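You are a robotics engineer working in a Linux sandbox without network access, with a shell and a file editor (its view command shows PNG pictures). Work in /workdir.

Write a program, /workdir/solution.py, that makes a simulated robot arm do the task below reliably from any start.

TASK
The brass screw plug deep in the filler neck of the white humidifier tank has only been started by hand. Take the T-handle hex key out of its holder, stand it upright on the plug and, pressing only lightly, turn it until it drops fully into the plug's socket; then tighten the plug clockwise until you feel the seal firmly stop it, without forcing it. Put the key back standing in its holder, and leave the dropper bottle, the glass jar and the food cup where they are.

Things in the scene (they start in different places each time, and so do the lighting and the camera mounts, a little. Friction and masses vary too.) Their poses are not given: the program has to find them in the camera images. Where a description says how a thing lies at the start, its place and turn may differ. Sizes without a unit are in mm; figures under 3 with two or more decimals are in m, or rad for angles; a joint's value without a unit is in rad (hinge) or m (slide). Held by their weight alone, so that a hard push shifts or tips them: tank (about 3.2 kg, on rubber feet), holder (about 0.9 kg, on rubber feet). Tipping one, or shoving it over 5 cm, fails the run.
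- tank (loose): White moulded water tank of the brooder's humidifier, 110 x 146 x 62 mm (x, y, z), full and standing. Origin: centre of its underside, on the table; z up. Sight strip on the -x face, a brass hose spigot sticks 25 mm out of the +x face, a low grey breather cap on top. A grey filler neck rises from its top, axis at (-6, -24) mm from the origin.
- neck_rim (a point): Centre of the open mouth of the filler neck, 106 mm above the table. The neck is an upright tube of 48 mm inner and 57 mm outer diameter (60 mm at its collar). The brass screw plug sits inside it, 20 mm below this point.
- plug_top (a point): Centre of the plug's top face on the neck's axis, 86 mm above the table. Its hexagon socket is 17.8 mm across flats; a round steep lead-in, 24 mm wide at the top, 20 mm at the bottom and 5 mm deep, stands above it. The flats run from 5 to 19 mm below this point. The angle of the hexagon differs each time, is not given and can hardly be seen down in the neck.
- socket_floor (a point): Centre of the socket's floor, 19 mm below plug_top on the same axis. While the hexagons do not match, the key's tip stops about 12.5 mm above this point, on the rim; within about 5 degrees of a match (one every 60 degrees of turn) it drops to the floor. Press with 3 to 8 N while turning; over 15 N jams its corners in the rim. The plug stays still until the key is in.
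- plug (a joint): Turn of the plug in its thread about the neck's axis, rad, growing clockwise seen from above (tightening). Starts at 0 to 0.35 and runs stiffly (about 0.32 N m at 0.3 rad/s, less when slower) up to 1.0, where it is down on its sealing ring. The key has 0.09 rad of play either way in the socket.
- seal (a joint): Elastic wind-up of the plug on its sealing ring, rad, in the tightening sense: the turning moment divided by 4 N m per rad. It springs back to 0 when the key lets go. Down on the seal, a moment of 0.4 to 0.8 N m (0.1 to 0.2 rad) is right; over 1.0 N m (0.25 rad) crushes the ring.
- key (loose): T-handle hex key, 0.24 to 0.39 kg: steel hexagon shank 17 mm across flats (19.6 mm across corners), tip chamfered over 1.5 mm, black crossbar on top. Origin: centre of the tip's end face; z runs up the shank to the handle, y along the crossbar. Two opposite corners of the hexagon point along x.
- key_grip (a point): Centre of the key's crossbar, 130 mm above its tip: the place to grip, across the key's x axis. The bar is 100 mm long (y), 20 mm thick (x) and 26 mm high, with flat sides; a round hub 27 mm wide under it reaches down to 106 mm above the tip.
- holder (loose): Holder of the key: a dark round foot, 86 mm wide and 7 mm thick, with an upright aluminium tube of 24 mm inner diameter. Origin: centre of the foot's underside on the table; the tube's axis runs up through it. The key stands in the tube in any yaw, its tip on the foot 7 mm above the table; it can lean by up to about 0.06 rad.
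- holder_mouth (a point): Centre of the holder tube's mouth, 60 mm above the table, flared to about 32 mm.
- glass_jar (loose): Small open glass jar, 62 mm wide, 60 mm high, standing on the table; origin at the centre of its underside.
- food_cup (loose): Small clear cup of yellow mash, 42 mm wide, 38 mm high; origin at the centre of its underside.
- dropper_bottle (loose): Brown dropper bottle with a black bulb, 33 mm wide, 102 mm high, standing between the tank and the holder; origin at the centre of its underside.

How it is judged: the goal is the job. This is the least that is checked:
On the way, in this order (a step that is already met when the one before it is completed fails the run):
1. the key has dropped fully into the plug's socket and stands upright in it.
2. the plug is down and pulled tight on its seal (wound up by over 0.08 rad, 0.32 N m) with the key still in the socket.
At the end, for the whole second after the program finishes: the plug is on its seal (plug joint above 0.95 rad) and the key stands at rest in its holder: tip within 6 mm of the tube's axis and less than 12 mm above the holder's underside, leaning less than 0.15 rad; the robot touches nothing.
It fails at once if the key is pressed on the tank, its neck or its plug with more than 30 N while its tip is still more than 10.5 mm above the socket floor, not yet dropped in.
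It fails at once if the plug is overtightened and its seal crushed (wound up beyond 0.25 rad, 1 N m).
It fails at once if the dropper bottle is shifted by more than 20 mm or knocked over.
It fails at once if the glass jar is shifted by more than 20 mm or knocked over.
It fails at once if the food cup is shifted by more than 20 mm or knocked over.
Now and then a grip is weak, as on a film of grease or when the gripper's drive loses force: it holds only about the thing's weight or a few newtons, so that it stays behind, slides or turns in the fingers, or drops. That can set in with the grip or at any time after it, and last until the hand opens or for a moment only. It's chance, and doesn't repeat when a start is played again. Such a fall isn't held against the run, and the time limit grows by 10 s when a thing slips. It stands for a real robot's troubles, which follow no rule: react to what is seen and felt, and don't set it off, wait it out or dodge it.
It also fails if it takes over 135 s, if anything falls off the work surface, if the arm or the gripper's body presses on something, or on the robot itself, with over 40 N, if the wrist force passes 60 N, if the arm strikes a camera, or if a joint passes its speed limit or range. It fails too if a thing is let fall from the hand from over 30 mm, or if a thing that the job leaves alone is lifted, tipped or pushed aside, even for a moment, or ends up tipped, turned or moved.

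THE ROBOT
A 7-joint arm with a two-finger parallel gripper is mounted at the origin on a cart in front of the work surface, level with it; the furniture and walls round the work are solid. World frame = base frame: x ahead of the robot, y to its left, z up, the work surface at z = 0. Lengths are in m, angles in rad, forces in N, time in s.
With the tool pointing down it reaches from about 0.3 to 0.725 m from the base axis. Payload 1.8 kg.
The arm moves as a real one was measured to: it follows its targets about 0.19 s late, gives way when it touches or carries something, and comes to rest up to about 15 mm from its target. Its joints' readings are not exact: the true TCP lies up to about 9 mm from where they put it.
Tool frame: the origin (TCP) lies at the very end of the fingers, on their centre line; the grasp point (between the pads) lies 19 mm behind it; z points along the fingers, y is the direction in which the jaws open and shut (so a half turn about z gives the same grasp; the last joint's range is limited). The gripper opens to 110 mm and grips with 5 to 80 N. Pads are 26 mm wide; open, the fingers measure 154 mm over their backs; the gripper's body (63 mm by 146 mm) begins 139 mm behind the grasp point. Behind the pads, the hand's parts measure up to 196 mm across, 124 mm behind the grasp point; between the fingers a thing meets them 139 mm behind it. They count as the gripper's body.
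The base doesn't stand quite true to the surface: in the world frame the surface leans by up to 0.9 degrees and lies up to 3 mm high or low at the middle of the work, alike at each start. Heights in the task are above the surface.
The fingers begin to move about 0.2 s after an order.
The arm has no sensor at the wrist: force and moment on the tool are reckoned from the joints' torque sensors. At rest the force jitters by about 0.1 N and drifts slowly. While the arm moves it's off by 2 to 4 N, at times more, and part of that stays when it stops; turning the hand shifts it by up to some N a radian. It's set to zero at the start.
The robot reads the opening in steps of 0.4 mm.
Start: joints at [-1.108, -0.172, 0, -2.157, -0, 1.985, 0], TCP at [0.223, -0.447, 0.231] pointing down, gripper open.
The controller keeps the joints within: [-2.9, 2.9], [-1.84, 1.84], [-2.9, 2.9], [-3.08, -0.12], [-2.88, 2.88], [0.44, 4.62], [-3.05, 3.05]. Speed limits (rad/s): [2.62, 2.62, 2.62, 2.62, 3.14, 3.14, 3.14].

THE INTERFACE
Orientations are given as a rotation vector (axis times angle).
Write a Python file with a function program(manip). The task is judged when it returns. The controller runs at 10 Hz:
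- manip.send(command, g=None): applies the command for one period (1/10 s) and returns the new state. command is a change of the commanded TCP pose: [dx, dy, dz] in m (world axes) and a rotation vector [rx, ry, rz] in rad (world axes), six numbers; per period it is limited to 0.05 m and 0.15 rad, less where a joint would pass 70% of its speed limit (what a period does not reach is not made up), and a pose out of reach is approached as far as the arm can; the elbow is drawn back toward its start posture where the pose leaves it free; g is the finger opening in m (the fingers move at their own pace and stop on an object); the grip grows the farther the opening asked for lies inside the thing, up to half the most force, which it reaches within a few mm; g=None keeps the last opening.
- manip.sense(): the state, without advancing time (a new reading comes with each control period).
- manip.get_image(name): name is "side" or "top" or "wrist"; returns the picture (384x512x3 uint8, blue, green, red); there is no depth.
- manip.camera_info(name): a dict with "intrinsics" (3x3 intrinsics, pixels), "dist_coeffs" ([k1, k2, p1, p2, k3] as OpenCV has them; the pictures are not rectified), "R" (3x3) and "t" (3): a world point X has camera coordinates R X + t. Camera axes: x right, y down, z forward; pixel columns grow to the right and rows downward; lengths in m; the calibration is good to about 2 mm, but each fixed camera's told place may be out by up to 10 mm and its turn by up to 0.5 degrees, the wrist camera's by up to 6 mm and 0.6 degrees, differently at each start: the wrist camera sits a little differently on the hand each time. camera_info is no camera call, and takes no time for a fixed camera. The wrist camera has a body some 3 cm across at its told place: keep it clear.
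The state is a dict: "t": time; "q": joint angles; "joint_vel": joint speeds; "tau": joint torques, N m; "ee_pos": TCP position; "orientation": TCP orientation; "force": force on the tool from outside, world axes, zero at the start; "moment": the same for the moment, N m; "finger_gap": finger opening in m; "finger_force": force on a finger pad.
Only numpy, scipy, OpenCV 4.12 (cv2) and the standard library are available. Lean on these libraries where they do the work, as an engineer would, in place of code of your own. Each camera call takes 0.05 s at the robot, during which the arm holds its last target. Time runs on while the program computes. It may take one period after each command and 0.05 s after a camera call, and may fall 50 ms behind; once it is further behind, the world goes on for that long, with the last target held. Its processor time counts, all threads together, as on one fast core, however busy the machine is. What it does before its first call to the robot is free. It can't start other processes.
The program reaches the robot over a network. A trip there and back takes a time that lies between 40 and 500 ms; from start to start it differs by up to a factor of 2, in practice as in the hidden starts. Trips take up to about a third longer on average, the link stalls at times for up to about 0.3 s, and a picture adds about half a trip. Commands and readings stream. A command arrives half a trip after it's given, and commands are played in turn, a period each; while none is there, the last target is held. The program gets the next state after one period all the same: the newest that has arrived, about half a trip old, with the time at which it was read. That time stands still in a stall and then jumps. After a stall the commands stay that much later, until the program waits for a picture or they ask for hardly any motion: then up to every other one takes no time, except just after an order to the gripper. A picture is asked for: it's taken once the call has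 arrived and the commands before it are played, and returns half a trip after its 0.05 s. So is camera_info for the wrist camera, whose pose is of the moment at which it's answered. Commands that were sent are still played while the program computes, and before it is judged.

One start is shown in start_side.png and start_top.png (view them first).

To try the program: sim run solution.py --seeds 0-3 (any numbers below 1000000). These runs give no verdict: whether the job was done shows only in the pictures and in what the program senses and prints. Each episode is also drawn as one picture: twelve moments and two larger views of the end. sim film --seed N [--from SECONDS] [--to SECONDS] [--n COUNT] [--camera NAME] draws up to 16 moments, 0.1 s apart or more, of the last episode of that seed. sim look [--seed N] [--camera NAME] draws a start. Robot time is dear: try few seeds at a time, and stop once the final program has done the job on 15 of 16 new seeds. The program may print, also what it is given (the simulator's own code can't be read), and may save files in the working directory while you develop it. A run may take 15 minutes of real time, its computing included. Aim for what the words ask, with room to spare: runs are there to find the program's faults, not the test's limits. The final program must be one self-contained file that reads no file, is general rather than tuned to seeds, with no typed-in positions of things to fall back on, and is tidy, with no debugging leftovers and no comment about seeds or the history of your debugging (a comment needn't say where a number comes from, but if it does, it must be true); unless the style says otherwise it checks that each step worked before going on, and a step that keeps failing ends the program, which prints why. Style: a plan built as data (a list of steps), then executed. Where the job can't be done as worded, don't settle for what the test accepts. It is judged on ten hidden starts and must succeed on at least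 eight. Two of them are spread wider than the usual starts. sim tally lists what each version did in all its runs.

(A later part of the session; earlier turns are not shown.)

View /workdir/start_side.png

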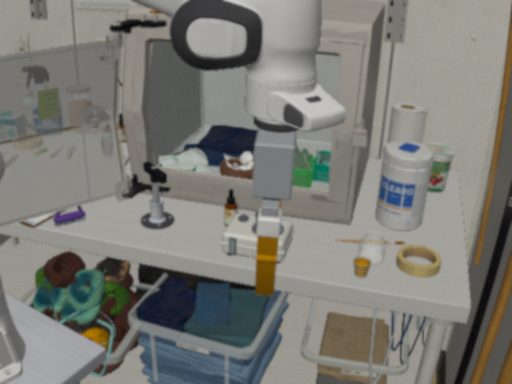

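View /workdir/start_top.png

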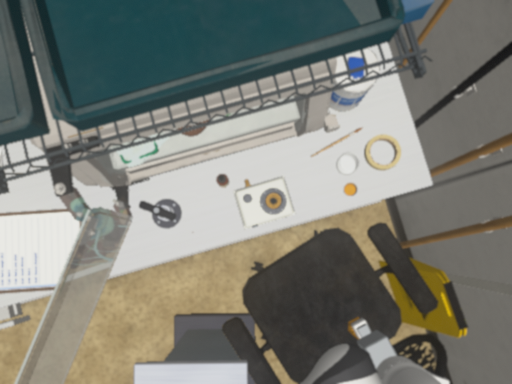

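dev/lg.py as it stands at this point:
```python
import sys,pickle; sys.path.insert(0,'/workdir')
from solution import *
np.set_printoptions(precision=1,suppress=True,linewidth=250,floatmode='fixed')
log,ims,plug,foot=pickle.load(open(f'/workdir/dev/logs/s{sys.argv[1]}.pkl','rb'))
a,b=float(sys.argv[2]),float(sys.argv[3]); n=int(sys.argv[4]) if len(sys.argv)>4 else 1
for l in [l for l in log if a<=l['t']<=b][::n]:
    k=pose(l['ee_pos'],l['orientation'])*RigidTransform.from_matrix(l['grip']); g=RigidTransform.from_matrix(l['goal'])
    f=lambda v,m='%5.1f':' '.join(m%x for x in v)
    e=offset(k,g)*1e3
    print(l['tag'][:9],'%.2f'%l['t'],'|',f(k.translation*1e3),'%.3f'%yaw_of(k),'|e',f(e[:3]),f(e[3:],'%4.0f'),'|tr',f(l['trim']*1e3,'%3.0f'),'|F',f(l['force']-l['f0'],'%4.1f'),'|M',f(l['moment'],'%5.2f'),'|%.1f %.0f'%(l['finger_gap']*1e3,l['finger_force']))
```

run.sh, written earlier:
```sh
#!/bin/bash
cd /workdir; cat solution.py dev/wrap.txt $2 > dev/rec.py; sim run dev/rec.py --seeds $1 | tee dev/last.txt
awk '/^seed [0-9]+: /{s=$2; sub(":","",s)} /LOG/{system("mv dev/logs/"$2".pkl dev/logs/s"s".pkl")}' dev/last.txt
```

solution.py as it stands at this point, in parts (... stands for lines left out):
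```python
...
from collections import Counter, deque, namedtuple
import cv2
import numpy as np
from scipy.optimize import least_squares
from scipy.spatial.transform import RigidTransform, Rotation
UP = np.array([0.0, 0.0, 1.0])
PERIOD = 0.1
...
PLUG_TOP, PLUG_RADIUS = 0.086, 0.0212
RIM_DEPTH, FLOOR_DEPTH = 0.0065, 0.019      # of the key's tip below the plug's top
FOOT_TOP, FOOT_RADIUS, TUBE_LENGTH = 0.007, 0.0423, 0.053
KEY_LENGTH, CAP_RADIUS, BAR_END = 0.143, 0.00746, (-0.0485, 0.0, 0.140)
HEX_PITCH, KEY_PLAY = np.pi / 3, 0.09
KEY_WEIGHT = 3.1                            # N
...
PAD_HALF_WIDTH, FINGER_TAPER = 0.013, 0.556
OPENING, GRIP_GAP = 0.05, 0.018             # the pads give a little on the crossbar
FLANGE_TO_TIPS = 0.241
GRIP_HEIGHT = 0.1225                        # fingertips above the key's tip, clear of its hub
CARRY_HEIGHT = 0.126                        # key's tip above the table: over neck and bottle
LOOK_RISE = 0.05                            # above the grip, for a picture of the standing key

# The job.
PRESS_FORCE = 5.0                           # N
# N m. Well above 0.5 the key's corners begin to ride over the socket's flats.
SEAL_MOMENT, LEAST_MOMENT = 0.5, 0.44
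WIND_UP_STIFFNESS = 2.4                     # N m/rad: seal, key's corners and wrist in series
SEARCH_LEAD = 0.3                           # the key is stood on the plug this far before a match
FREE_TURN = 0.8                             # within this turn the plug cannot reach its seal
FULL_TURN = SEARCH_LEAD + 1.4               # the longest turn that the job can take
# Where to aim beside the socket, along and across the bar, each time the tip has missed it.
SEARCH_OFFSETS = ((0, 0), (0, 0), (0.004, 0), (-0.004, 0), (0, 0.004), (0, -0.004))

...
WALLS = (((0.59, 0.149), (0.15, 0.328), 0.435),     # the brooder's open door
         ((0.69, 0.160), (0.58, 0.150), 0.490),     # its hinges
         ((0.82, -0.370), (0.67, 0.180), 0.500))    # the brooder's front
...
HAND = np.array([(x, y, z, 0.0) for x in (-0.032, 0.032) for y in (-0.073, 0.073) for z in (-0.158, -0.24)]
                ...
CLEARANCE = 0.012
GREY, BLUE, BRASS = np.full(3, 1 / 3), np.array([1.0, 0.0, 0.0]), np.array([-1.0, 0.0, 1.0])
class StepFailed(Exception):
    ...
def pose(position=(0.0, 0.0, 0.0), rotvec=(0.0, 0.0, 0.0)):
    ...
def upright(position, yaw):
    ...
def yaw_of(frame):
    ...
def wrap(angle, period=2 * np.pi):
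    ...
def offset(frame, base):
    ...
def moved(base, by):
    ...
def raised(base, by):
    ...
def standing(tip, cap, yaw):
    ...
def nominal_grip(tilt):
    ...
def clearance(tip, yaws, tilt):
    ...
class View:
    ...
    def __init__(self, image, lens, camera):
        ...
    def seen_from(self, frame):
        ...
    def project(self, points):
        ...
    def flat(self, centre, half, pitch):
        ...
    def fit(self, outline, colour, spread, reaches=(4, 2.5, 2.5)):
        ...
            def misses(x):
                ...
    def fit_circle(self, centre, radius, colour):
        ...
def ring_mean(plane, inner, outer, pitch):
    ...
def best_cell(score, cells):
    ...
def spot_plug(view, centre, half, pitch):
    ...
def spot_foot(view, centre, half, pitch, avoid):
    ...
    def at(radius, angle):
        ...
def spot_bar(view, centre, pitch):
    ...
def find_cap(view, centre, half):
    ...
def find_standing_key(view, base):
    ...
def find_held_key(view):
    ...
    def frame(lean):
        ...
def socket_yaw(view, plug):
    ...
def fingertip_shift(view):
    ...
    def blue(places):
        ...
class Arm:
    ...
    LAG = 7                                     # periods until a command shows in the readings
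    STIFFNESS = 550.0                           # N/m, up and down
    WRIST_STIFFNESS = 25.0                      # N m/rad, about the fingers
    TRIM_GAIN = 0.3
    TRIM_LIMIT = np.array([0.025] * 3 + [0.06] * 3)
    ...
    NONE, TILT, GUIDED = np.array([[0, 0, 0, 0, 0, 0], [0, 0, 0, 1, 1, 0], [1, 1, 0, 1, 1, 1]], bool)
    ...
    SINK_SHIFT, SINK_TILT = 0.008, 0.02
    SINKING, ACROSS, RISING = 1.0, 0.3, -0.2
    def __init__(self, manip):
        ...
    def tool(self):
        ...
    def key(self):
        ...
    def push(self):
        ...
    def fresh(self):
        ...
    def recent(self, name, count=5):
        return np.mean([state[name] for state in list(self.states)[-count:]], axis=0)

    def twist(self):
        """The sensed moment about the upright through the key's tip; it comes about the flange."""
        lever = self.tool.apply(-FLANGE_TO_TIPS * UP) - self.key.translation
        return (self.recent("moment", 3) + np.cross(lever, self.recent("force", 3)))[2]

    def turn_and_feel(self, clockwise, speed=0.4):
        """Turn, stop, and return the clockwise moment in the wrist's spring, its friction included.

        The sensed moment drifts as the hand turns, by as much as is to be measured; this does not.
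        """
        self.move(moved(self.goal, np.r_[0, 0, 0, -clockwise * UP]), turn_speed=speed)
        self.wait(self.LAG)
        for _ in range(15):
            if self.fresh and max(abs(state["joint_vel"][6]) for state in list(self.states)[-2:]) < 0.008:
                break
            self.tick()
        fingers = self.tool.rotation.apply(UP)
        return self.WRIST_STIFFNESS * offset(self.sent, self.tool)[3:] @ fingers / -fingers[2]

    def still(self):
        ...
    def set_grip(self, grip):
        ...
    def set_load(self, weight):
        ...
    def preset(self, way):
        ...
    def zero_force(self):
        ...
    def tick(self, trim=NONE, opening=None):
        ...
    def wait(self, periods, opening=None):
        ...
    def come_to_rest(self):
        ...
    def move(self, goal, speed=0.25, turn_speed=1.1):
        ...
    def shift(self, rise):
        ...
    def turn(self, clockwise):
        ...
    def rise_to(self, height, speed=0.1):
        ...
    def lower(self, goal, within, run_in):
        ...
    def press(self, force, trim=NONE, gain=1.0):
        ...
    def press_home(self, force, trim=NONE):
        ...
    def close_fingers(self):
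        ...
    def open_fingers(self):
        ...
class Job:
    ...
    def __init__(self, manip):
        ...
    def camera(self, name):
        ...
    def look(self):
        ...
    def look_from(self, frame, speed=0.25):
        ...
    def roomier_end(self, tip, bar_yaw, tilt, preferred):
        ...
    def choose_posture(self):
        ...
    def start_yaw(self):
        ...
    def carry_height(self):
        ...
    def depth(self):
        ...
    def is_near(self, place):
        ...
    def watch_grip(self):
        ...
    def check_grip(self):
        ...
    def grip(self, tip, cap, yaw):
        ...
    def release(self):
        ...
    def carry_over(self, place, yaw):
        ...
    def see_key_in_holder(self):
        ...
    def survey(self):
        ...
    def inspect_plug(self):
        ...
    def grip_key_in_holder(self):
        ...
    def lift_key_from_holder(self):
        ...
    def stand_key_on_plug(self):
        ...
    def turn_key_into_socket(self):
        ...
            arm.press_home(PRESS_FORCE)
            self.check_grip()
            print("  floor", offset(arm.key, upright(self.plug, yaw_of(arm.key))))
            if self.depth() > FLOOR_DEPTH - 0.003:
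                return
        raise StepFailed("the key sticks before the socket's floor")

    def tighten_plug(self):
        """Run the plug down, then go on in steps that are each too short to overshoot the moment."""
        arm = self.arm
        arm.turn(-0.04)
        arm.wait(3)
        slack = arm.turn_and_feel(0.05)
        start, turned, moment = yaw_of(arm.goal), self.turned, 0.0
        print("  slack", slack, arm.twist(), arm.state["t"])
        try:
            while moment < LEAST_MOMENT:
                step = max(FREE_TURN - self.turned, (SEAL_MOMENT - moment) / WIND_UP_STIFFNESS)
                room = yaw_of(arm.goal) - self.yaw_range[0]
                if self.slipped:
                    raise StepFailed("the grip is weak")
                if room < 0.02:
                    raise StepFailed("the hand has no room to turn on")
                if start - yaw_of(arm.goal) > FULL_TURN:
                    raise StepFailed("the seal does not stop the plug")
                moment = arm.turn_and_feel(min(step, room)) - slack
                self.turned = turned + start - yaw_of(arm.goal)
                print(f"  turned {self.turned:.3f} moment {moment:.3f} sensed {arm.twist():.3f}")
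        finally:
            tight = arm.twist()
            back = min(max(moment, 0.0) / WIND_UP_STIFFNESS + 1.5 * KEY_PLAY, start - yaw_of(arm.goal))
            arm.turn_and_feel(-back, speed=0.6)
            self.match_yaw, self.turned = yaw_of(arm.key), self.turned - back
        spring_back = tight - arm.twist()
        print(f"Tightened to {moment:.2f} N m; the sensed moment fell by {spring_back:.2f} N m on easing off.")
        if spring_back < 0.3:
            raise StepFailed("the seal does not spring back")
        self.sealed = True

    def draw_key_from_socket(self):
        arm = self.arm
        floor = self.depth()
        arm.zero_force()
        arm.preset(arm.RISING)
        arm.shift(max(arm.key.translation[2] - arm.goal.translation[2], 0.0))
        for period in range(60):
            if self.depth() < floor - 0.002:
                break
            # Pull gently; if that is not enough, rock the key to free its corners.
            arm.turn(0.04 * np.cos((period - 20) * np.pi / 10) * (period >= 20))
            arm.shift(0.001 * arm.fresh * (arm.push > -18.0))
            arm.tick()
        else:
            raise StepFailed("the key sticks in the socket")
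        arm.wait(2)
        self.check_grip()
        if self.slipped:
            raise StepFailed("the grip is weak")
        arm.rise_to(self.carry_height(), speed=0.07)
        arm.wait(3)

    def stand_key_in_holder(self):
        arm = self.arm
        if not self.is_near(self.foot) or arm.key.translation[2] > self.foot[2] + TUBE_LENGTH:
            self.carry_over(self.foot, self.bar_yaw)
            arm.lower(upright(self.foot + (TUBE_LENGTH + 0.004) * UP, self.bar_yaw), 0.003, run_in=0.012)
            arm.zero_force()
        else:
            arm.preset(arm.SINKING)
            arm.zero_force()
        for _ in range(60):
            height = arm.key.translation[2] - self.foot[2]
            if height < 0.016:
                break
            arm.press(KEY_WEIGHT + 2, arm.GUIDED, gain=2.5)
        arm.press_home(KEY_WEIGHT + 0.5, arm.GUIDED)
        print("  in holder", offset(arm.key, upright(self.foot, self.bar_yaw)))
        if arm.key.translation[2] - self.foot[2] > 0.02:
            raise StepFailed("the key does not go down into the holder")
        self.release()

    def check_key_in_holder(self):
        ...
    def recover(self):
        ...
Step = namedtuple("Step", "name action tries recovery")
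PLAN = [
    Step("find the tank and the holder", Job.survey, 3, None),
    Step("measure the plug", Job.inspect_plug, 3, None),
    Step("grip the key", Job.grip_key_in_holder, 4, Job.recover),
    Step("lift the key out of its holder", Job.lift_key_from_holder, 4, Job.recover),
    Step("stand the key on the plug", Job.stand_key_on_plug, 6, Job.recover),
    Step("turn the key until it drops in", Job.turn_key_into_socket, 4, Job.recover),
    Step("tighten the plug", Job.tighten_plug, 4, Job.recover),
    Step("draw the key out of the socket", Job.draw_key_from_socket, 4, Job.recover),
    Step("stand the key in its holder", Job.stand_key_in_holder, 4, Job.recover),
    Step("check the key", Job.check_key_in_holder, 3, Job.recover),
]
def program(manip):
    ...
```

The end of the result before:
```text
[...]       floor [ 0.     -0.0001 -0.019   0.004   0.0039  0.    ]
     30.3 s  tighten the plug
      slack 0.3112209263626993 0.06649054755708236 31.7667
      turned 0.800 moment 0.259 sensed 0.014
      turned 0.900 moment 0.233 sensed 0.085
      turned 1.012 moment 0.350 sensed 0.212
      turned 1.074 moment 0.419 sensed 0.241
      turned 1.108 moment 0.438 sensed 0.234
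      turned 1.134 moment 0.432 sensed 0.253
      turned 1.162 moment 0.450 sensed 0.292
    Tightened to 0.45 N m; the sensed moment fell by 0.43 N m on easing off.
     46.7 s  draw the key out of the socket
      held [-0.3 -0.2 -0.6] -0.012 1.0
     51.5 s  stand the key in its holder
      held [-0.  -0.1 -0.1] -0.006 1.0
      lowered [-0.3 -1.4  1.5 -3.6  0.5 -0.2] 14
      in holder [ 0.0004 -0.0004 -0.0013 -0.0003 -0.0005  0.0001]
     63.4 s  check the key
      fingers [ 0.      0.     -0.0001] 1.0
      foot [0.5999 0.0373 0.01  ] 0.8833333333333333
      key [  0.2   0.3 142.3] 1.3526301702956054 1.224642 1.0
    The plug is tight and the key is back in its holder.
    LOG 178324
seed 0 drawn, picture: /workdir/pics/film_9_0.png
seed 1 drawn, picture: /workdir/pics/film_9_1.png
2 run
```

```bash
cd /workdir; python3 dev/lg.py 1 43.5 52 2; python3 dev/lg.py 0 58 63 3;  python3 dev/plot.py 0 1
```

View /workdir/pics/film_9_1.png

View /workdir/dev/m.png

```text
tighten t 43.58 | 616.3 -246.4  67.0 -2.418 |e   1.3   0.3  11.8    3    4   66 |tr  11   4   6   8 -20   8 |F -7.4 -1.3  6.6 |M -0.42  0.70  0.26 |17.7 40
tighten t 43.78 | 616.3 -246.4  67.1 -2.418 |e   1.4   0.4  11.8    3    4   66 |tr  11   4   6   8 -20   8 |F -7.3 -1.1  6.5 |M -0.44  0.69  0.27 |17.7 40
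tighten t 43.97 | 616.4 -246.4  67.0 -2.422 |e   1.4   0.3  11.8    3    4   61 |tr  11   4   6   8 -20   8 |F -7.6 -1.4  7.0 |M -0.42  0.73  0.29 |17.7 40
tighten t 44.17 | 616.3 -246.4  67.0 -2.439 |e   1.4   0.3  11.8    3    4   45 |tr  11   4   6   8 -20   8 |F -7.2 -1.3  7.0 |M -0.45  0.72  0.30 |17.7 40
tighten t 44.37 | 616.4 -246.4  67.0 -2.444 |e   1.4   0.4  11.8    3    4   39 |tr  11   4   6   8 -20   8 |F -7.1 -1.3  6.5 |M -0.42  0.70  0.30 |17.7 40
tighten t 44.53 | 616.4 -246.3  67.0 -2.445 |e   1.4   0.4  11.8    3    4   38 |tr  11   4   6   8 -20   8 |F -7.1 -1.1  6.6 |M -0.41  0.68  0.30 |17.7 40
tighten t 44.77 | 616.4 -246.3  67.0 -2.445 |e   1.4   0.4  11.8    3    4    7 |tr  11   4   6   8 -20   8 |F -7.2 -1.5  6.2 |M -0.45  0.68  0.31 |17.7 40
tighten t 44.95 | 616.4 -246.3  67.0 -2.445 |e   1.5   0.4  11.8    3    4  -74 |tr  11   4   6   8 -20   8 |F -7.2 -1.4  6.4 |M -0.45  0.67  0.32 |17.7 40
tighten t 45.17 | 616.5 -246.3  67.0 -2.445 |e   1.5   0.5  11.8    3    4 -173 |tr  11   4   6   8 -20   8 |F -7.4 -1.6  6.7 |M -0.48  0.69  0.31 |17.7 40
tighten t 45.37 | 616.8 -245.8  67.0 -2.442 |e   1.8   0.9  11.8    4    4 -250 |tr  11   4   6   8 -20   8 |F -6.8 -1.7  6.5 |M -0.68  0.74  0.29 |17.7 40
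tighten t 45.58 | 616.8 -245.7  67.0 -2.388 |e   1.9   1.1  11.8    5    4 -227 |tr  11   4   6   8 -20   8 |F -6.7 -2.2  6.5 |M -0.55  0.79  0.13 |17.7 40
tighten t 45.77 | 617.0 -245.0  67.0 -2.307 |e   2.0   1.7  11.7    7    3 -146 |tr  11   4   6   8 -20   8 |F -6.3 -2.7  6.7 |M -0.49  0.82 -0.05 |17.7 40
tighten t 45.96 | 617.1 -244.7  67.0 -2.232 |e   2.1   2.0  11.7    8    2  -71 |tr  11   4   6   8 -20   8 |F -7.2 -1.9  7.4 |M -0.43  1.01 -0.11 |17.7 40
tighten t 46.17 | 617.1 -244.6  67.0 -2.179 |e   2.1   2.1  11.7    8    2  -19 |tr  11   4   6   8 -20   8 |F -7.8 -2.1  6.6 |M -0.37  1.05 -0.13 |17.7 40
tighten t 46.38 | 617.1 -244.6  66.9 -2.169 |e   2.1   2.1  11.7    8    2   -8 |tr  11   4   6   8 -20   8 |F -7.6 -2.3  7.2 |M -0.38  1.08 -0.10 |17.7 40
tighten t 46.58 | 617.1 -244.6  67.0 -2.167 |e   2.1   2.1  11.8    8    2   -6 |tr  11   4   6   8 -20   8 |F -7.6 -2.4  7.2 |M -0.38  1.08 -0.10 |17.7 40
draw the  46.77 | 617.1 -244.6  67.0 -2.166 |e   2.1   2.2  -1.0    8    2   -5 |tr  -1   1   6   1   4   0 |F  0.0  0.0 -0.1 |M -0.38  1.09 -0.10 |17.7 40
draw the  46.96 | 617.1 -244.6  67.0 -2.166 |e   2.1   2.2  -3.0    8    2   -5 |tr  -1   1   6   1   4   0 |F  0.1  0.0 -0.1 |M -0.38  1.07 -0.10 |17.7 40
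draw the  47.15 | 617.1 -244.6  67.0 -2.166 |e   2.1   2.2  -5.0    8    2   -5 |tr  -1   1   6   1   4   0 |F  0.2 -0.1 -0.1 |M -0.38  1.09 -0.11 |17.7 40
draw the  47.36 | 616.5 -245.2  67.2 -2.165 |e   1.6   1.6  -6.8    7    3   -4 |tr  -1   1   6   1   4   0 |F  1.4  0.7 -5.1 |M -0.08  0.39 -0.12 |17.7 40
draw the  47.57 | 616.6 -245.1  67.2 -2.165 |e   1.6   1.6  -8.7    7    3   -4 |tr  -1   1   6   1   4   0 |F  1.6  0.6 -5.4 |M -0.08  0.35 -0.11 |17.7 40
draw the  47.76 | 616.5 -245.1  67.3 -2.165 |e   1.5   1.6 -10.7    7    3   -4 |tr  -1   1   6   1   4   0 |F  1.9  0.5 -6.3 |M -0.14  0.24 -0.10 |17.7 40
draw the  47.98 | 616.4 -245.1  67.4 -2.165 |e   1.4   1.6 -12.6    7    3   -4 |tr  -1   1   6   1   4   0 |F  2.3  0.5 -7.2 |M -0.20  0.11 -0.11 |17.7 40
draw the  48.18 | 616.3 -245.0  67.4 -2.165 |e   1.3   1.7 -14.5    7    3   -4 |tr  -1   1   6   1   4   0 |F  2.8  0.3 -8.6 |M -0.29 -0.02 -0.10 |17.7 40
draw the  48.38 | 616.2 -245.0  67.5 -2.165 |e   1.2   1.7 -16.5    7    3   -4 |tr  -1   1   6   1   4   0 |F  3.0  0.2 -9.7 |M -0.38 -0.12 -0.10 |17.7 40
draw the  48.56 | 616.0 -245.0  67.6 -2.165 |e   1.0   1.7 -18.4    7    4   -4 |tr  -1   1   6   1   4   0 |F  3.4  0.1 -11.0 |M -0.47 -0.23 -0.10 |17.7 40
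draw the  48.77 | 615.8 -244.9  67.7 -2.165 |e   0.9   1.8 -20.3    7    4   36 |tr  -1   1   6   1   4   0 |F  3.5  0.1 -12.3 |M -0.54 -0.36 -0.10 |17.7 40
draw the  48.98 | 615.7 -244.7  67.8 -2.165 |e   0.7   2.0 -22.2    8    4  106 |tr  -1   1   6   1   4   0 |F  4.0 -0.2 -13.3 |M -0.60 -0.45 -0.08 |17.7 40
draw the  49.17 | 615.5 -244.7  68.2 -2.165 |e   0.6   2.0 -23.8    8    5  142 |tr  -1   1   6   1   4   0 |F  4.1 -0.2 -13.6 |M -0.63 -0.49 -0.05 |17.7 40
draw the  49.37 | 615.6 -244.8  70.3 -2.175 |e   0.6   1.9 -22.6    8    5  132 |tr  -1   1   6   1   4   0 |F  4.3 -0.4 -14.1 |M -0.52 -0.49 -0.02 |17.7 40
draw the  50.28 | 614.3 -246.0  71.7 -2.285 |e  -0.2   1.2 -21.9    8    7   21 |tr  -1   1   6   1   4   0 |F  5.2 -0.5 -15.7 |M -0.60 -0.75  0.14 |17.7 40
draw the  50.49 | 614.3 -246.0  71.7 -2.286 |e  -0.2   1.2 -28.5    8    7   21 |tr  -1   1   6   1   4   0 |F  5.1 -0.5 -15.5 |M -0.61 -0.73  0.14 |17.7 40
draw the  50.70 | 614.4 -246.0  71.7 -2.285 |e  -0.2   1.3 -39.3    8    7   21 |tr  -1   1   6   1   4   0 |F  5.2 -0.6 -15.6 |M -0.62 -0.76  0.14 |17.7 40
draw the  50.89 | 613.8 -245.8  72.0 -2.286 |e  -0.7   1.4 -49.8    9    9   21 |tr  -1   1   6   1   4   0 |F  5.7 -0.7 -18.2 |M -0.78 -0.91  0.12 |17.7 40
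draw the  51.10 | 613.4 -245.9  75.0 -2.288 |e  -1.1   1.3 -53.5    9   10   19 |tr  -1   1   6   1   4   0 |F  5.8  0.2 -17.9 |M -0.71 -0.93 -0.02 |17.7 40
draw the  51.30 | 614.7 -246.4  95.5 -2.293 |e   0.2   0.8 -33.8    9    9   14 |tr  -1   1   6   1   4   0 |F  3.5  1.5 -8.3 |M -0.12 -0.02 -0.17 |17.7 40
draw the  51.48 | 615.1 -246.6 115.6 -2.295 |e   0.6   0.6 -13.7    6    4   12 |tr  -1   1   6   1   4   0 |F  3.2  2.4 -8.4 |M -0.03 -0.03 -0.23 |17.7 40
stand the 51.68 | 614.6 -246.4 122.6 -2.295 |e   0.5  -6.9  -6.7    6    4   -2 |tr   2  -1   6  -2  -6   0 |F  3.1  1.5 -9.0 |M -0.06 -0.05 -0.18 |17.7 40
stand the 51.89 | 613.8 -246.1 122.6 -2.295 |e   0.8 -28.9  -6.7    6    6  -43 |tr   2  -1   6  -2  -6   0 |F  3.3  1.8 -9.2 |M -0.07 -0.04 -0.19 |17.7 40
stand the 58.14 | 683.4 -249.9  58.3 -1.005 |e   2.7   0.9  11.4    4   -3   -1 |tr   4  -2   6  -6 -21  15 |F  0.0  0.3  0.2 |M  0.02  0.22  0.06 |17.7 44
stand the 58.41 | 682.7 -250.3  51.6 -1.004 |e   1.9   0.5  11.4    3   -2   -1 |tr   3  -2   6  -7 -21  15 |F  0.8  0.4 -0.1 |M  0.02  0.10  0.04 |17.7 44
stand the 58.73 | 681.9 -250.7  43.7 -1.003 |e   1.1   0.1  10.4    1   -1    0 |tr   3  -2   6  -7 -21  15 |F  0.6  1.0 -0.4 |M  0.10  0.13  0.06 |17.7 44
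stand the 59.02 | 681.2 -250.8  37.4 -1.003 |e   0.4  -0.1  11.9    0   -0    1 |tr   3  -2   6  -7 -21  14 |F  0.5  1.2 -0.4 |M  0.16  0.16  0.09 |17.7 44
stand the 59.33 | 680.5 -250.7  30.6 -1.002 |e  -0.2  -0.0  13.1    0    0    1 |tr   3  -2   6  -7 -21  14 |F  0.7  0.9 -1.2 |M  0.12  0.11  0.06 |17.7 44
stand the 59.62 | 679.8 -250.5  24.0 -1.002 |e  -0.9   0.2  14.9   -0    0    1 |tr   3  -2   6  -7 -21  14 |F  1.2  0.8 -0.6 |M  0.09  0.03  0.05 |17.7 44
stand the 59.92 | 678.9 -250.2  16.6 -1.002 |e  -1.9   0.6  11.8   -0    0    1 |tr   4  -3   6  -7 -21  13 |F  1.5  0.4 -0.6 |M  0.03 -0.00  0.03 |17.7 44
stand the 60.24 | 677.8 -249.7   9.1 -1.002 |e  -3.0   1.1   6.7    0    0    2 |tr   5  -3   6  -7 -21  13 |F  1.1  0.5 -0.8 |M  0.02  0.05  0.03 |17.7 44
stand the 60.51 | 677.8 -249.7   7.0 -1.002 |e  -3.0   1.0   6.7   -0   -0    2 |tr   6  -3   6  -7 -21  12 |F  0.2  1.0  1.8 |M  0.18  0.41  0.05 |17.7 44
stand the 60.84 | 677.7 -249.7   7.1 -1.002 |e  -3.0   1.0   7.7   -0   -0    2 |tr   7  -4   6  -7 -20  11 |F  0.4  0.8  1.9 |M  0.16  0.41  0.05 |17.7 44
stand the 61.12 | 677.7 -249.7   7.1 -1.002 |e  -3.0   1.0   8.7   -0   -1    2 |tr   8  -4   6  -7 -20  11 |F  0.3  0.8  1.8 |M  0.14  0.39  0.05 |17.7 44
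stand the 61.44 | 677.7 -249.7   7.0 -1.002 |e  -3.0   1.0   9.5   -0   -0    2 |tr   9  -4   6  -7 -20  10 |F  0.4  0.7  2.5 |M  0.15  0.43  0.05 |17.7 44
stand the 61.71 | 677.7 -249.7   7.0 -1.001 |e  -3.0   1.0   9.5   -0   -0    2 |tr   9  -4   6  -7 -20  10 |F  0.0  0.6  3.0 |M  0.17  0.48  0.05 |17.7 44
stand the 62.03 | 677.7 -249.7   6.9 -1.001 |e  -3.0   1.0   9.4   -0   -0    2 |tr   9  -4   6  -7 -20  10 |F  0.1  0.9  3.7 |M  0.20  0.50  0.05 |17.7 44
stand the 62.33 | 677.8 -249.8   7.0 -1.001 |e  -3.0   1.0   9.5   -0   -1    2 |tr   9  -4   6  -7 -20  10 |F  0.0  0.7  3.4 |M  0.20  0.52  0.05 |17.7 44
stand the 62.64 | 678.9 -250.3   7.0 -1.001 |e  -1.8   0.4   9.5   -1   -3    2 |tr   9  -4   6  -7 -20  10 |F  0.0  0.6  3.4 |M  0.13  0.45  0.06 |18.5 23
stand the 62.91 | 679.9 -250.5   7.3 -1.001 |e  -0.9   0.2   9.8   -2   -5    3 |tr   9  -4   6  -7 -20  10 |F -0.1  0.9  5.4 |M  0.19  0.37  0.07 |20.1 5
7.000000000000004
6.800000000000004
```

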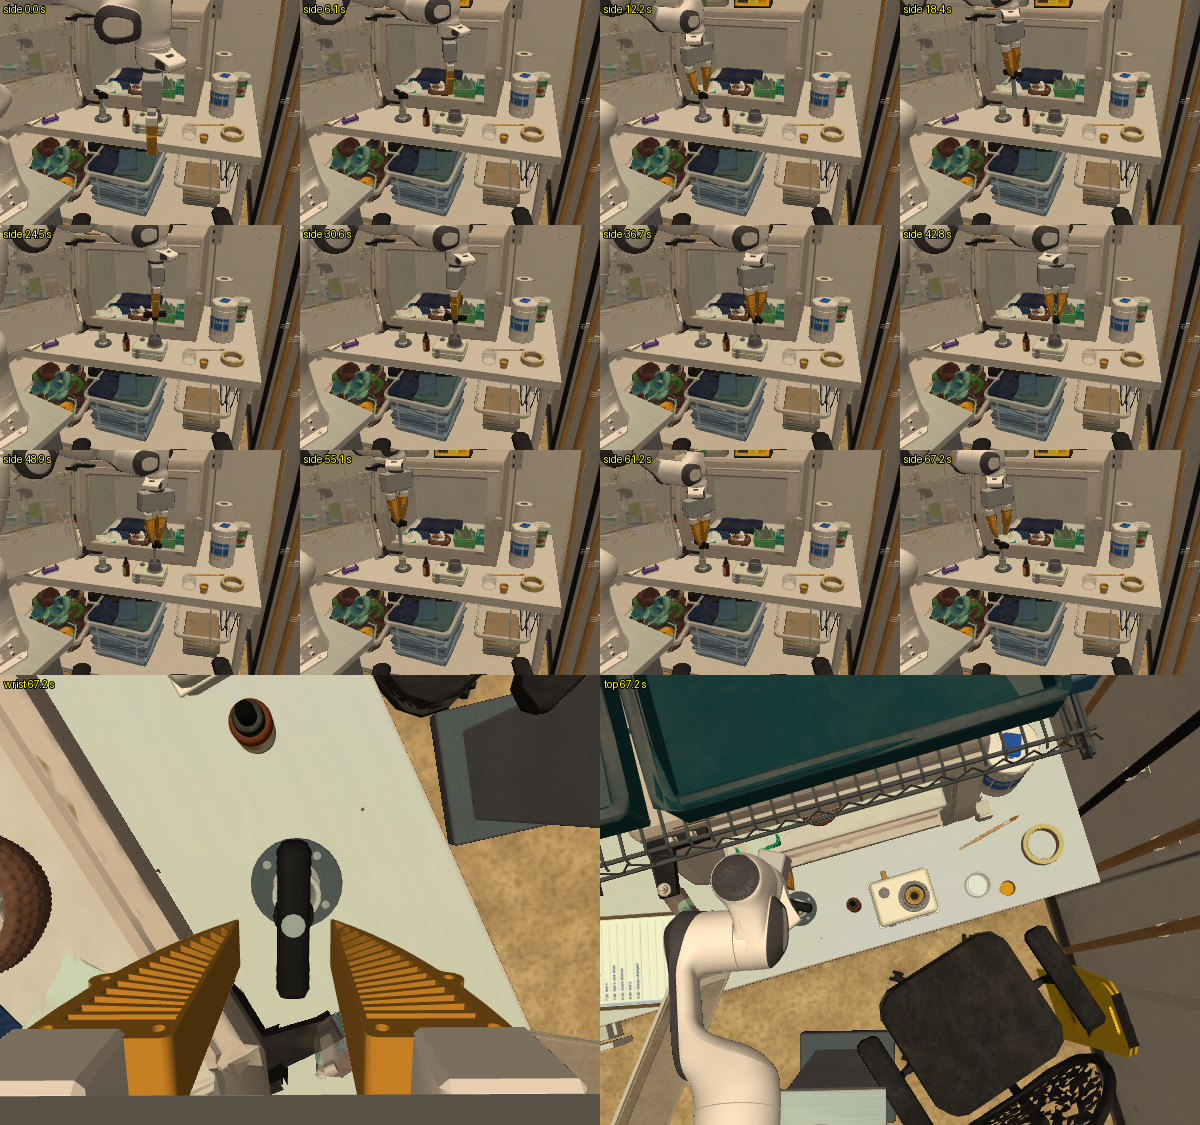

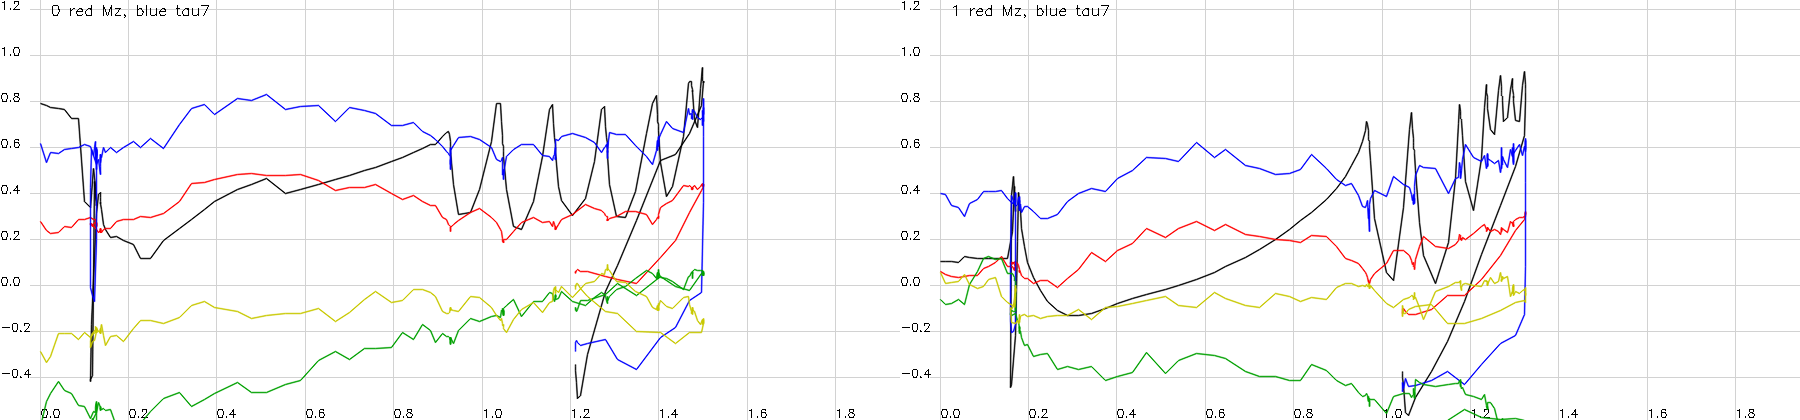

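```bash
cd /workdir; python3 - <<'E'
s=open('solution.py').read()
def cut(a,b,new=''):
    global s
    i=s.index(a); j=s.index(b,i) if b else len(s); s=s[:i]+new+s[j:]
def rep(a,b):
    global s
    assert a in s,a
    s=s.replace(a,b)
cut("# N m. Well above","WIND_UP_STIFFNESS =","""# Moments in N m. Not far above the one aimed at, the key's corners ride over the socket's flats.
SEAL_MOMENT, ENOUGH_MOMENT, RUNNING_MOMENT = 0.5, 0.44, 0.33
""")
rep("def turn_and_feel(self, clockwise, speed=0.4)","def turn_and_feel(self, clockwise, speed=0.35)")
cut("    def tighten_plug","    def stand_key_in_holder",'''    def tighten_plug(self):
        """Run the plug down, then go on in steps that are each too short to overshoot the moment."""
        arm = self.arm
        arm.turn(-0.04)
        arm.wait(3)
        slack = arm.turn_and_feel(0.05)
        start = middle = yaw_of(arm.goal)       # middle: the yaw in the middle of the key's play
        moment = 0.0
        print("  slack", slack, arm.twist(), arm.state["t"])
        try:
            while moment < ENOUGH_MOMENT:
                turned, room = start - yaw_of(arm.goal), yaw_of(arm.goal) - self.yaw_range[0]
                if self.slipped:
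                    raise StepFailed("the grip is weak")
                if room < 0.02:
                    raise StepFailed("the hand has no room to turn on")
                if turned > FULL_TURN:
                    raise StepFailed("the seal does not stop the plug")
                step = min(room, max(FREE_TURN - self.turned - turned, (SEAL_MOMENT - moment) / WIND_UP_STIFFNESS))
                before, moment = moment, arm.turn_and_feel(step) - slack
                print(f"  turned {turned + step:.3f} moment {moment:.3f} sensed {arm.twist():.3f}")
                if before < RUNNING_MOMENT:
                    middle = min(start, yaw_of(arm.goal) + moment / WIND_UP_STIFFNESS + 1.5 * KEY_PLAY)
                elif moment > RUNNING_MOMENT + 0.04 and moment - before < 0.25 * step * WIND_UP_STIFFNESS:
                    break                       # the corners give way: more would be forcing it
        finally:
            tight = arm.twist()
            arm.turn_and_feel(yaw_of(arm.goal) - middle - 0.02, speed=0.6)
            self.match_yaw, self.turned = middle, self.turned + start - middle
        spring_back = tight - arm.twist()
        print(f"Tightened to {moment:.2f} N m; the sensed moment fell by {spring_back:.2f} N m on easing off.")
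        if spring_back < 0.25:
            raise StepFailed("the seal does not spring back")
        self.sealed = True

    def pull_up(self, depth, speed):
        """Draw the key up to this depth, gently; if it binds, rock it to free its corners."""
        arm, rocked = self.arm, 0
        for _ in range(70):
            if self.depth() < depth:
                arm.turn(wrap(yaw_of(arm.goal) - yaw_of(arm.key)) * (rocked > 0))
                return
            if arm.push < -KEY_WEIGHT - 6.0:
                arm.turn(-0.02 * np.cos(rocked * np.pi / 20))
                rocked += 1
            arm.shift(speed * PERIOD * arm.fresh * (arm.push > -KEY_WEIGHT - 9.0))
            arm.tick()
        raise StepFailed("the key sticks in the socket")

    def draw_key_from_socket(self):
        arm = self.arm
        arm.preset(arm.RISING)
        pressing = max(arm.key.translation[2] - arm.goal.translation[2], 0.0)
        arm.rest_force = arm.recent("force") - 0.7 * pressing * arm.STIFFNESS * UP
        arm.shift(pressing)
        self.pull_up(self.depth() - 0.002, 0.01)
        arm.wait(2)
        self.check_grip()
        if self.slipped:
            raise StepFailed("the grip is weak")
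        self.pull_up(RIM_DEPTH, 0.025)
        arm.rise_to(self.carry_height())
        arm.wait(3)

''')
rep("arm.press(KEY_WEIGHT + 2, arm.GUIDED, gain=2.5)","arm.press(KEY_WEIGHT + 2, arm.GUIDED, gain=2.0)")
open('solution.py','w').write(s)
E
dev/run.sh 3-6 | grep -v -E "fingers|survey|picture"
```

```text
seed 3: ran (60.23 s, 0.38 s of it while the program computed)
  peaks (forces smoothed over 0.04 s; joint_speed as a share of its limit): {'wrist_N': 5.96, 'joint_speed': 0.43}
  printed:
      0.0 s  find the tank and the holder
      posture [0.012 0.01  0.009 0.008] 0.0 -1.8762289458939039 [-3.1   1.55]
      0.8 s  measure the plug
      plug [ 0.5986 -0.2219  0.0835] 1.0
      5.3 s  grip the key
      foot [ 0.5502 -0.0076  0.0087] 0.85
      key [ -2.    1.2 143.7] 1.3089969389957472 1.3313282 1.0
      lowered [ 0.1 -1.5  1.5 -4.   0.1  0.9] 19
      gap 0.01773 39.95655886716577
     12.5 s  lift the key out of its holder
      held [-1.2 -0.1 -0.6] -0.003 1.0
     15.5 s  stand the key on the plug
      held [-0.8 -0.1 -0.7] 0.001 0.9090909090909091
      lowered [-0.6 -0.9  1.  -3.   2.3 -0.7] 16
      landing [ 0.0004 -0.0009 -0.0048  0.0002 -0.0039 -0.0013]
     22.6 s  turn the key until it drops in
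      drop at 0.036626615952400465
      held [-0.5 -0.1 -0.5] 0.004 1.0
      floor [-0.0002 -0.0002 -0.0173  0.0052  0.0064  0.    ]
     27.2 s  tighten the plug
      slack 0.3340152782451857 0.020415913647454792 28.65
      turned 0.800 moment 0.232 sensed 0.234
      turned 0.912 moment 0.215 sensed 0.259
      turned 1.030 moment 0.209 sensed 0.296
      turned 1.151 moment 0.416 sensed 0.515
      turned 1.187 moment 0.443 sensed 0.565
    Tightened to 0.44 N m; the sensed moment fell by 0.52 N m on easing off.
     40.9 s  draw the key out of the socket
      held [-0.4 -0.1 -0.5] -0.011 1.0
     44.9 s  stand the key in its holder
      held [-0.1 -0.1 -0. ] -0.022 1.0
      lowered [-1.3 -2.7  1.2 -6.   2.2  5.5] 15
      in holder [ 0.0003  0.0002 -0.0011  0.0004 -0.0009 -0.0001]
     56.9 s  check the key
      foot [ 0.5502 -0.0077  0.0086] 0.85
      key [ -1.6  -0.5 143.9] 1.3089969389957472 1.3495787 1.0
    The plug is tight and the key is back in its holder.
    LOG 185773
seed 4: ran (60.13 s, 0.41 s of it while the program computed)
  peaks (forces smoothed over 0.04 s; joint_speed as a share of its limit): {'wrist_N': 5.65, 'joint_speed': 0.23}
  printed:
      0.0 s  find the tank and the holder
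      posture [0.012 0.01  0.009 0.008] 0.0 -1.8762289458939039 [-2.8   1.55]
      0.9 s  measure the plug
      plug [ 0.597  -0.005   0.0875] 1.0
      6.3 s  grip the key
      foot [ 0.6562 -0.1806  0.0084] 0.7666666666666667
      key [ -0.8   1.9 142.9] 1.3089969389957472 1.0938492 1.0
      lowered [-0.4 -1.7  0.4 -4.   1.3  0.5] 21
      gap 0.01773 39.98228918498285
     13.8 s  lift the key out of its holder
      held [-0.8 -0.1 -1. ] -0.005 1.0
     16.8 s  stand the key on the plug
      held [-0.5 -0.1 -0.7] -0.002 1.0
      lowered [ 1.  -0.3  0.1 -0.7  2.9 -1.7] 14
      landing [-0.     -0.0022 -0.0067 -0.0058 -0.0036  0.0034]
     24.1 s  turn the key until it drops in
      drop at 0.007802411640406737
      held [-0.1 -0.1  0. ] 0.005 1.0
      floor [-0.0006 -0.0011 -0.0191  0.0024  0.0036  0.    ]
     29.0 s  tighten the plug
      slack 0.39184065436870985 -0.06823571128455524 30.475
      turned 0.800 moment 0.205 sensed 0.143
      turned 0.923 moment 0.205 sensed 0.139
      turned 1.046 moment 0.432 sensed 0.384
      turned 1.074 moment 0.462 sensed 0.433
    Tightened to 0.46 N m; the sensed moment fell by 0.53 N m on easing off.
     41.3 s  draw the key out of the socket
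      held [ 0.1 -0.1  0.3] -0.003 1.0
     45.3 s  stand the key in its holder
      held [ 0.1 -0.1  0.2] 0.003 1.0
      lowered [-0.9 -2.   0.8 -6.   3.6 -2.7] 14
      in holder [ 0.0003  0.0005 -0.0006  0.0016 -0.0013  0.0004]
     56.9 s  check the key
      foot [ 0.6558 -0.1811  0.0078] 0.8666666666666667
      key [ -0.2   2.2 142.4] 1.3089969389957472 1.0684673 1.0
    The plug is tight and the key is back in its holder.
    LOG 173374
seed 5: ran (61.28 s, 0.41 s of it while the program computed)
  peaks (forces smoothed over 0.04 s; joint_speed as a share of its limit): {'wrist_N': 6.09, 'joint_speed': 0.44}
  printed:
      0.0 s  find the tank and the holder
      posture [0.012 0.01  0.009 0.008] 0.0 -1.9198621771937625 [-3.1   1.55]
      1.0 s  measure the plug
      plug [ 0.5823 -0.2375  0.0869] 0.95
      4.9 s  grip the key
      foot [ 0.5325 -0.0046  0.0076] 0.7833333333333333
      key [ -1.3   1.1 145.1] 1.2217304763960306 1.2822121 1.0
      lowered [-0.1 -1.4  1.1 -2.7  0.2  5.5] 19
      gap 0.01773 50.01619215775236
     12.4 s  lift the key out of its holder
      held [-1.  -0.1  1.4] -0.011 0.9090909090909091
     15.5 s  stand the key on the plug
      held [-0.7 -0.   0.1] 0.003 0.8181818181818182
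      lowered [-0.7 -0.8 -0.3 -2.4  1.7  0.6] 18
      landing [ 0.0007  0.0008 -0.0081  0.0028 -0.0038  0.0009]
     23.4 s  turn the key until it drops in
      drop at 0.03587314304360967
      held [-0.4  0.   0.1] -0.011 1.0
      floor [ 0.0011  0.0008 -0.0201  0.0006  0.0023  0.    ]
     28.3 s  tighten the plug
      slack 0.27960728097143694 -0.0470403297827744 29.8917
      turned 0.800 moment 0.232 sensed -0.073
      turned 0.912 moment 0.299 sensed 0.157
      turned 0.995 moment 0.418 sensed 0.213
      turned 1.029 moment 0.447 sensed 0.134
    Tightened to 0.45 N m; the sensed moment fell by 0.51 N m on easing off.
     41.0 s  draw the key out of the socket
      held [-0.3 -0.  -0.2] -0.014 0.8181818181818182
     45.4 s  stand the key in its holder
      held [0.  0.  0.4] -0.011 1.0
      lowered [-1.  -0.7  1.2 -1.5  0.7  3.7] 14
      in holder [ 0.0001  0.0005  0.0012  0.001  -0.0004 -0.0007]
     57.5 s  check the key
      foot [ 0.5323 -0.0046  0.0074] 0.8833333333333333
      key [ -2.1   2.2 145.4] 1.2217304763960306 1.2933499 1.0
    The plug is tight and the key is back in its holder.
    LOG 178588
seed 6: ran (109.43 s, 0.43 s of it while the program computed)
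  peaks (forces smoothed over 0.04 s; joint_speed as a share of its limit): {'wrist_N': 4.28, 'joint_speed': 0.33}
  printed:
      0.0 s  find the tank and the holder
      posture [0.012 0.01  0.009 0.008] 0.0 -2.2252947962927703 [-3.05  1.55]
      0.8 s  measure the plug
      plug [ 0.5677 -0.1382  0.0858] 1.0
      4.8 s  grip the key
      foot [ 0.6215 -0.2631  0.006 ] 0.8666666666666667
      key [ -1.3   1.7 146.4] 0.8726646259971648 1.1466967 1.0
      lowered [-0.3 -0.6  1.5 -1.6  0.6  1.4] 19
      gap 0.01773 41.22354617989913
     12.0 s  lift the key out of its holder
      held [-0.6 -0.1  0.8] -0.0 0.36363636363636365
     15.0 s  stand the key on the plug
      held [-0.3 -0.   0.6] 0.001 0.9090909090909091
      lowered [-0.2 -1.   0.  -2.5  1.4  0.2] 25
      landing [-0.0004 -0.0003 -0.0065 -0.0009 -0.0035  0.0001]
     23.7 s  turn the key until it drops in
      drop at -0.009128557766660439
      held [-0.3 -0.  -0. ] -0.014 1.0
      floor [-0.0005  0.0003 -0.0186 -0.0028 -0.0001 -0.    ]
     28.8 s  tighten the plug
      slack 0.3190193493682359 0.10103869636534446 30.225
      turned 0.800 moment 0.207 sensed 0.091
      turned 0.922 moment 0.355 sensed 0.263
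      turned 0.983 moment 0.416 sensed 0.258
      turned 1.018 moment 0.442 sensed 0.226
    Tightened to 0.44 N m; the sensed moment fell by 0.09 N m on easing off.
    Could not tighten the plug: the seal does not spring back. 40.4
      held [-0.  -0.1  0.2] -0.011 1.0
     44.6 s  stand the key on the plug
      held [ 0.  -0.   0.3] -0.008 1.0
      lowered [-0.3  0.2  1.4 -2.6  0.2  0.7] 19
      landing [ 0.0007 -0.0017 -0.0064 -0.0033 -0.002   0.0019]
     52.5 s  turn the key until it drops in
      drop at 0.301318653600951
      held [ 0.2 -0.   0.5] 0.013 0.9090909090909091
      floor [-0.0003 -0.0017 -0.0109  0.0036  0.003  -0.    ]
      held [ 0.1 -0.   0.2] 0.008 0.9090909090909091
      floor [-0.0004 -0.0013 -0.0179  0.0074  0.0068 -0.    ]
     56.7 s  tighten the plug
      slack 0.3446435021792882 -0.2990897582007528 58.1917
      turned 0.208 moment 0.099 sensed -0.135
      turned 0.375 moment 0.219 sensed 0.013
      turned 0.492 moment 0.387 sensed 0.170
      turned 0.540 moment 0.455 sensed 0.245
    Tightened to 0.45 N m; the sensed moment fell by 0.25 N m on easing off.
    Could not tighten the plug: the seal does not spring back. 66.1
      held [-0.1 -0.  -0.2] 0.005 0.8181818181818182
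     70.5 s  stand the key on the plug
      held [-0.1 -0.  -0.2] 0.005 0.9090909090909091
      lowered [ 0.8  0.4  1.2  3.3  2.9 -3.9] 12
      landing [ 0.0002 -0.0006 -0.006  -0.0022 -0.0026  0.0005]
     76.7 s  turn the key until it drops in
      drop at 0.0664249668318816
      held [-0.  -0.  -0.1] 0.003 0.9090909090909091
      floor [-0.0012 -0.0007 -0.0182 -0.0008  0.0001 -0.    ]
     80.9 s  tighten the plug
      slack 0.2880294771444946 -0.1945558364903188 82.3
      turned 0.208 moment 0.206 sensed 0.208
      turned 0.331 moment 0.370 sensed 0.361
      turned 0.385 moment 0.423 sensed 0.447
      turned 0.417 moment 0.451 sensed 0.466
    Tightened to 0.45 N m; the sensed moment fell by 0.48 N m on easing off.
     89.8 s  draw the key out of the socket
      held [ 0. -0. -0.] 0.001 0.9090909090909091
     93.4 s  stand the key in its holder
      held [ 0.  -0.1 -0.2] -0.004 1.0
      lowered [-0.4 -0.3  0.9 -0.3  3.   2.4] 15
      in holder [ 0.0003  0.0002  0.001   0.0004 -0.0005 -0.0004]
    106.3 s  check the key
      foot [ 0.6212 -0.2632  0.0063] 0.8666666666666667
      key [  1.    2.8 145. ] 0.8290313946973066 1.1377481 1.0
    The plug is tight and the key is back in its holder.
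    LOG 216055
4 run
```

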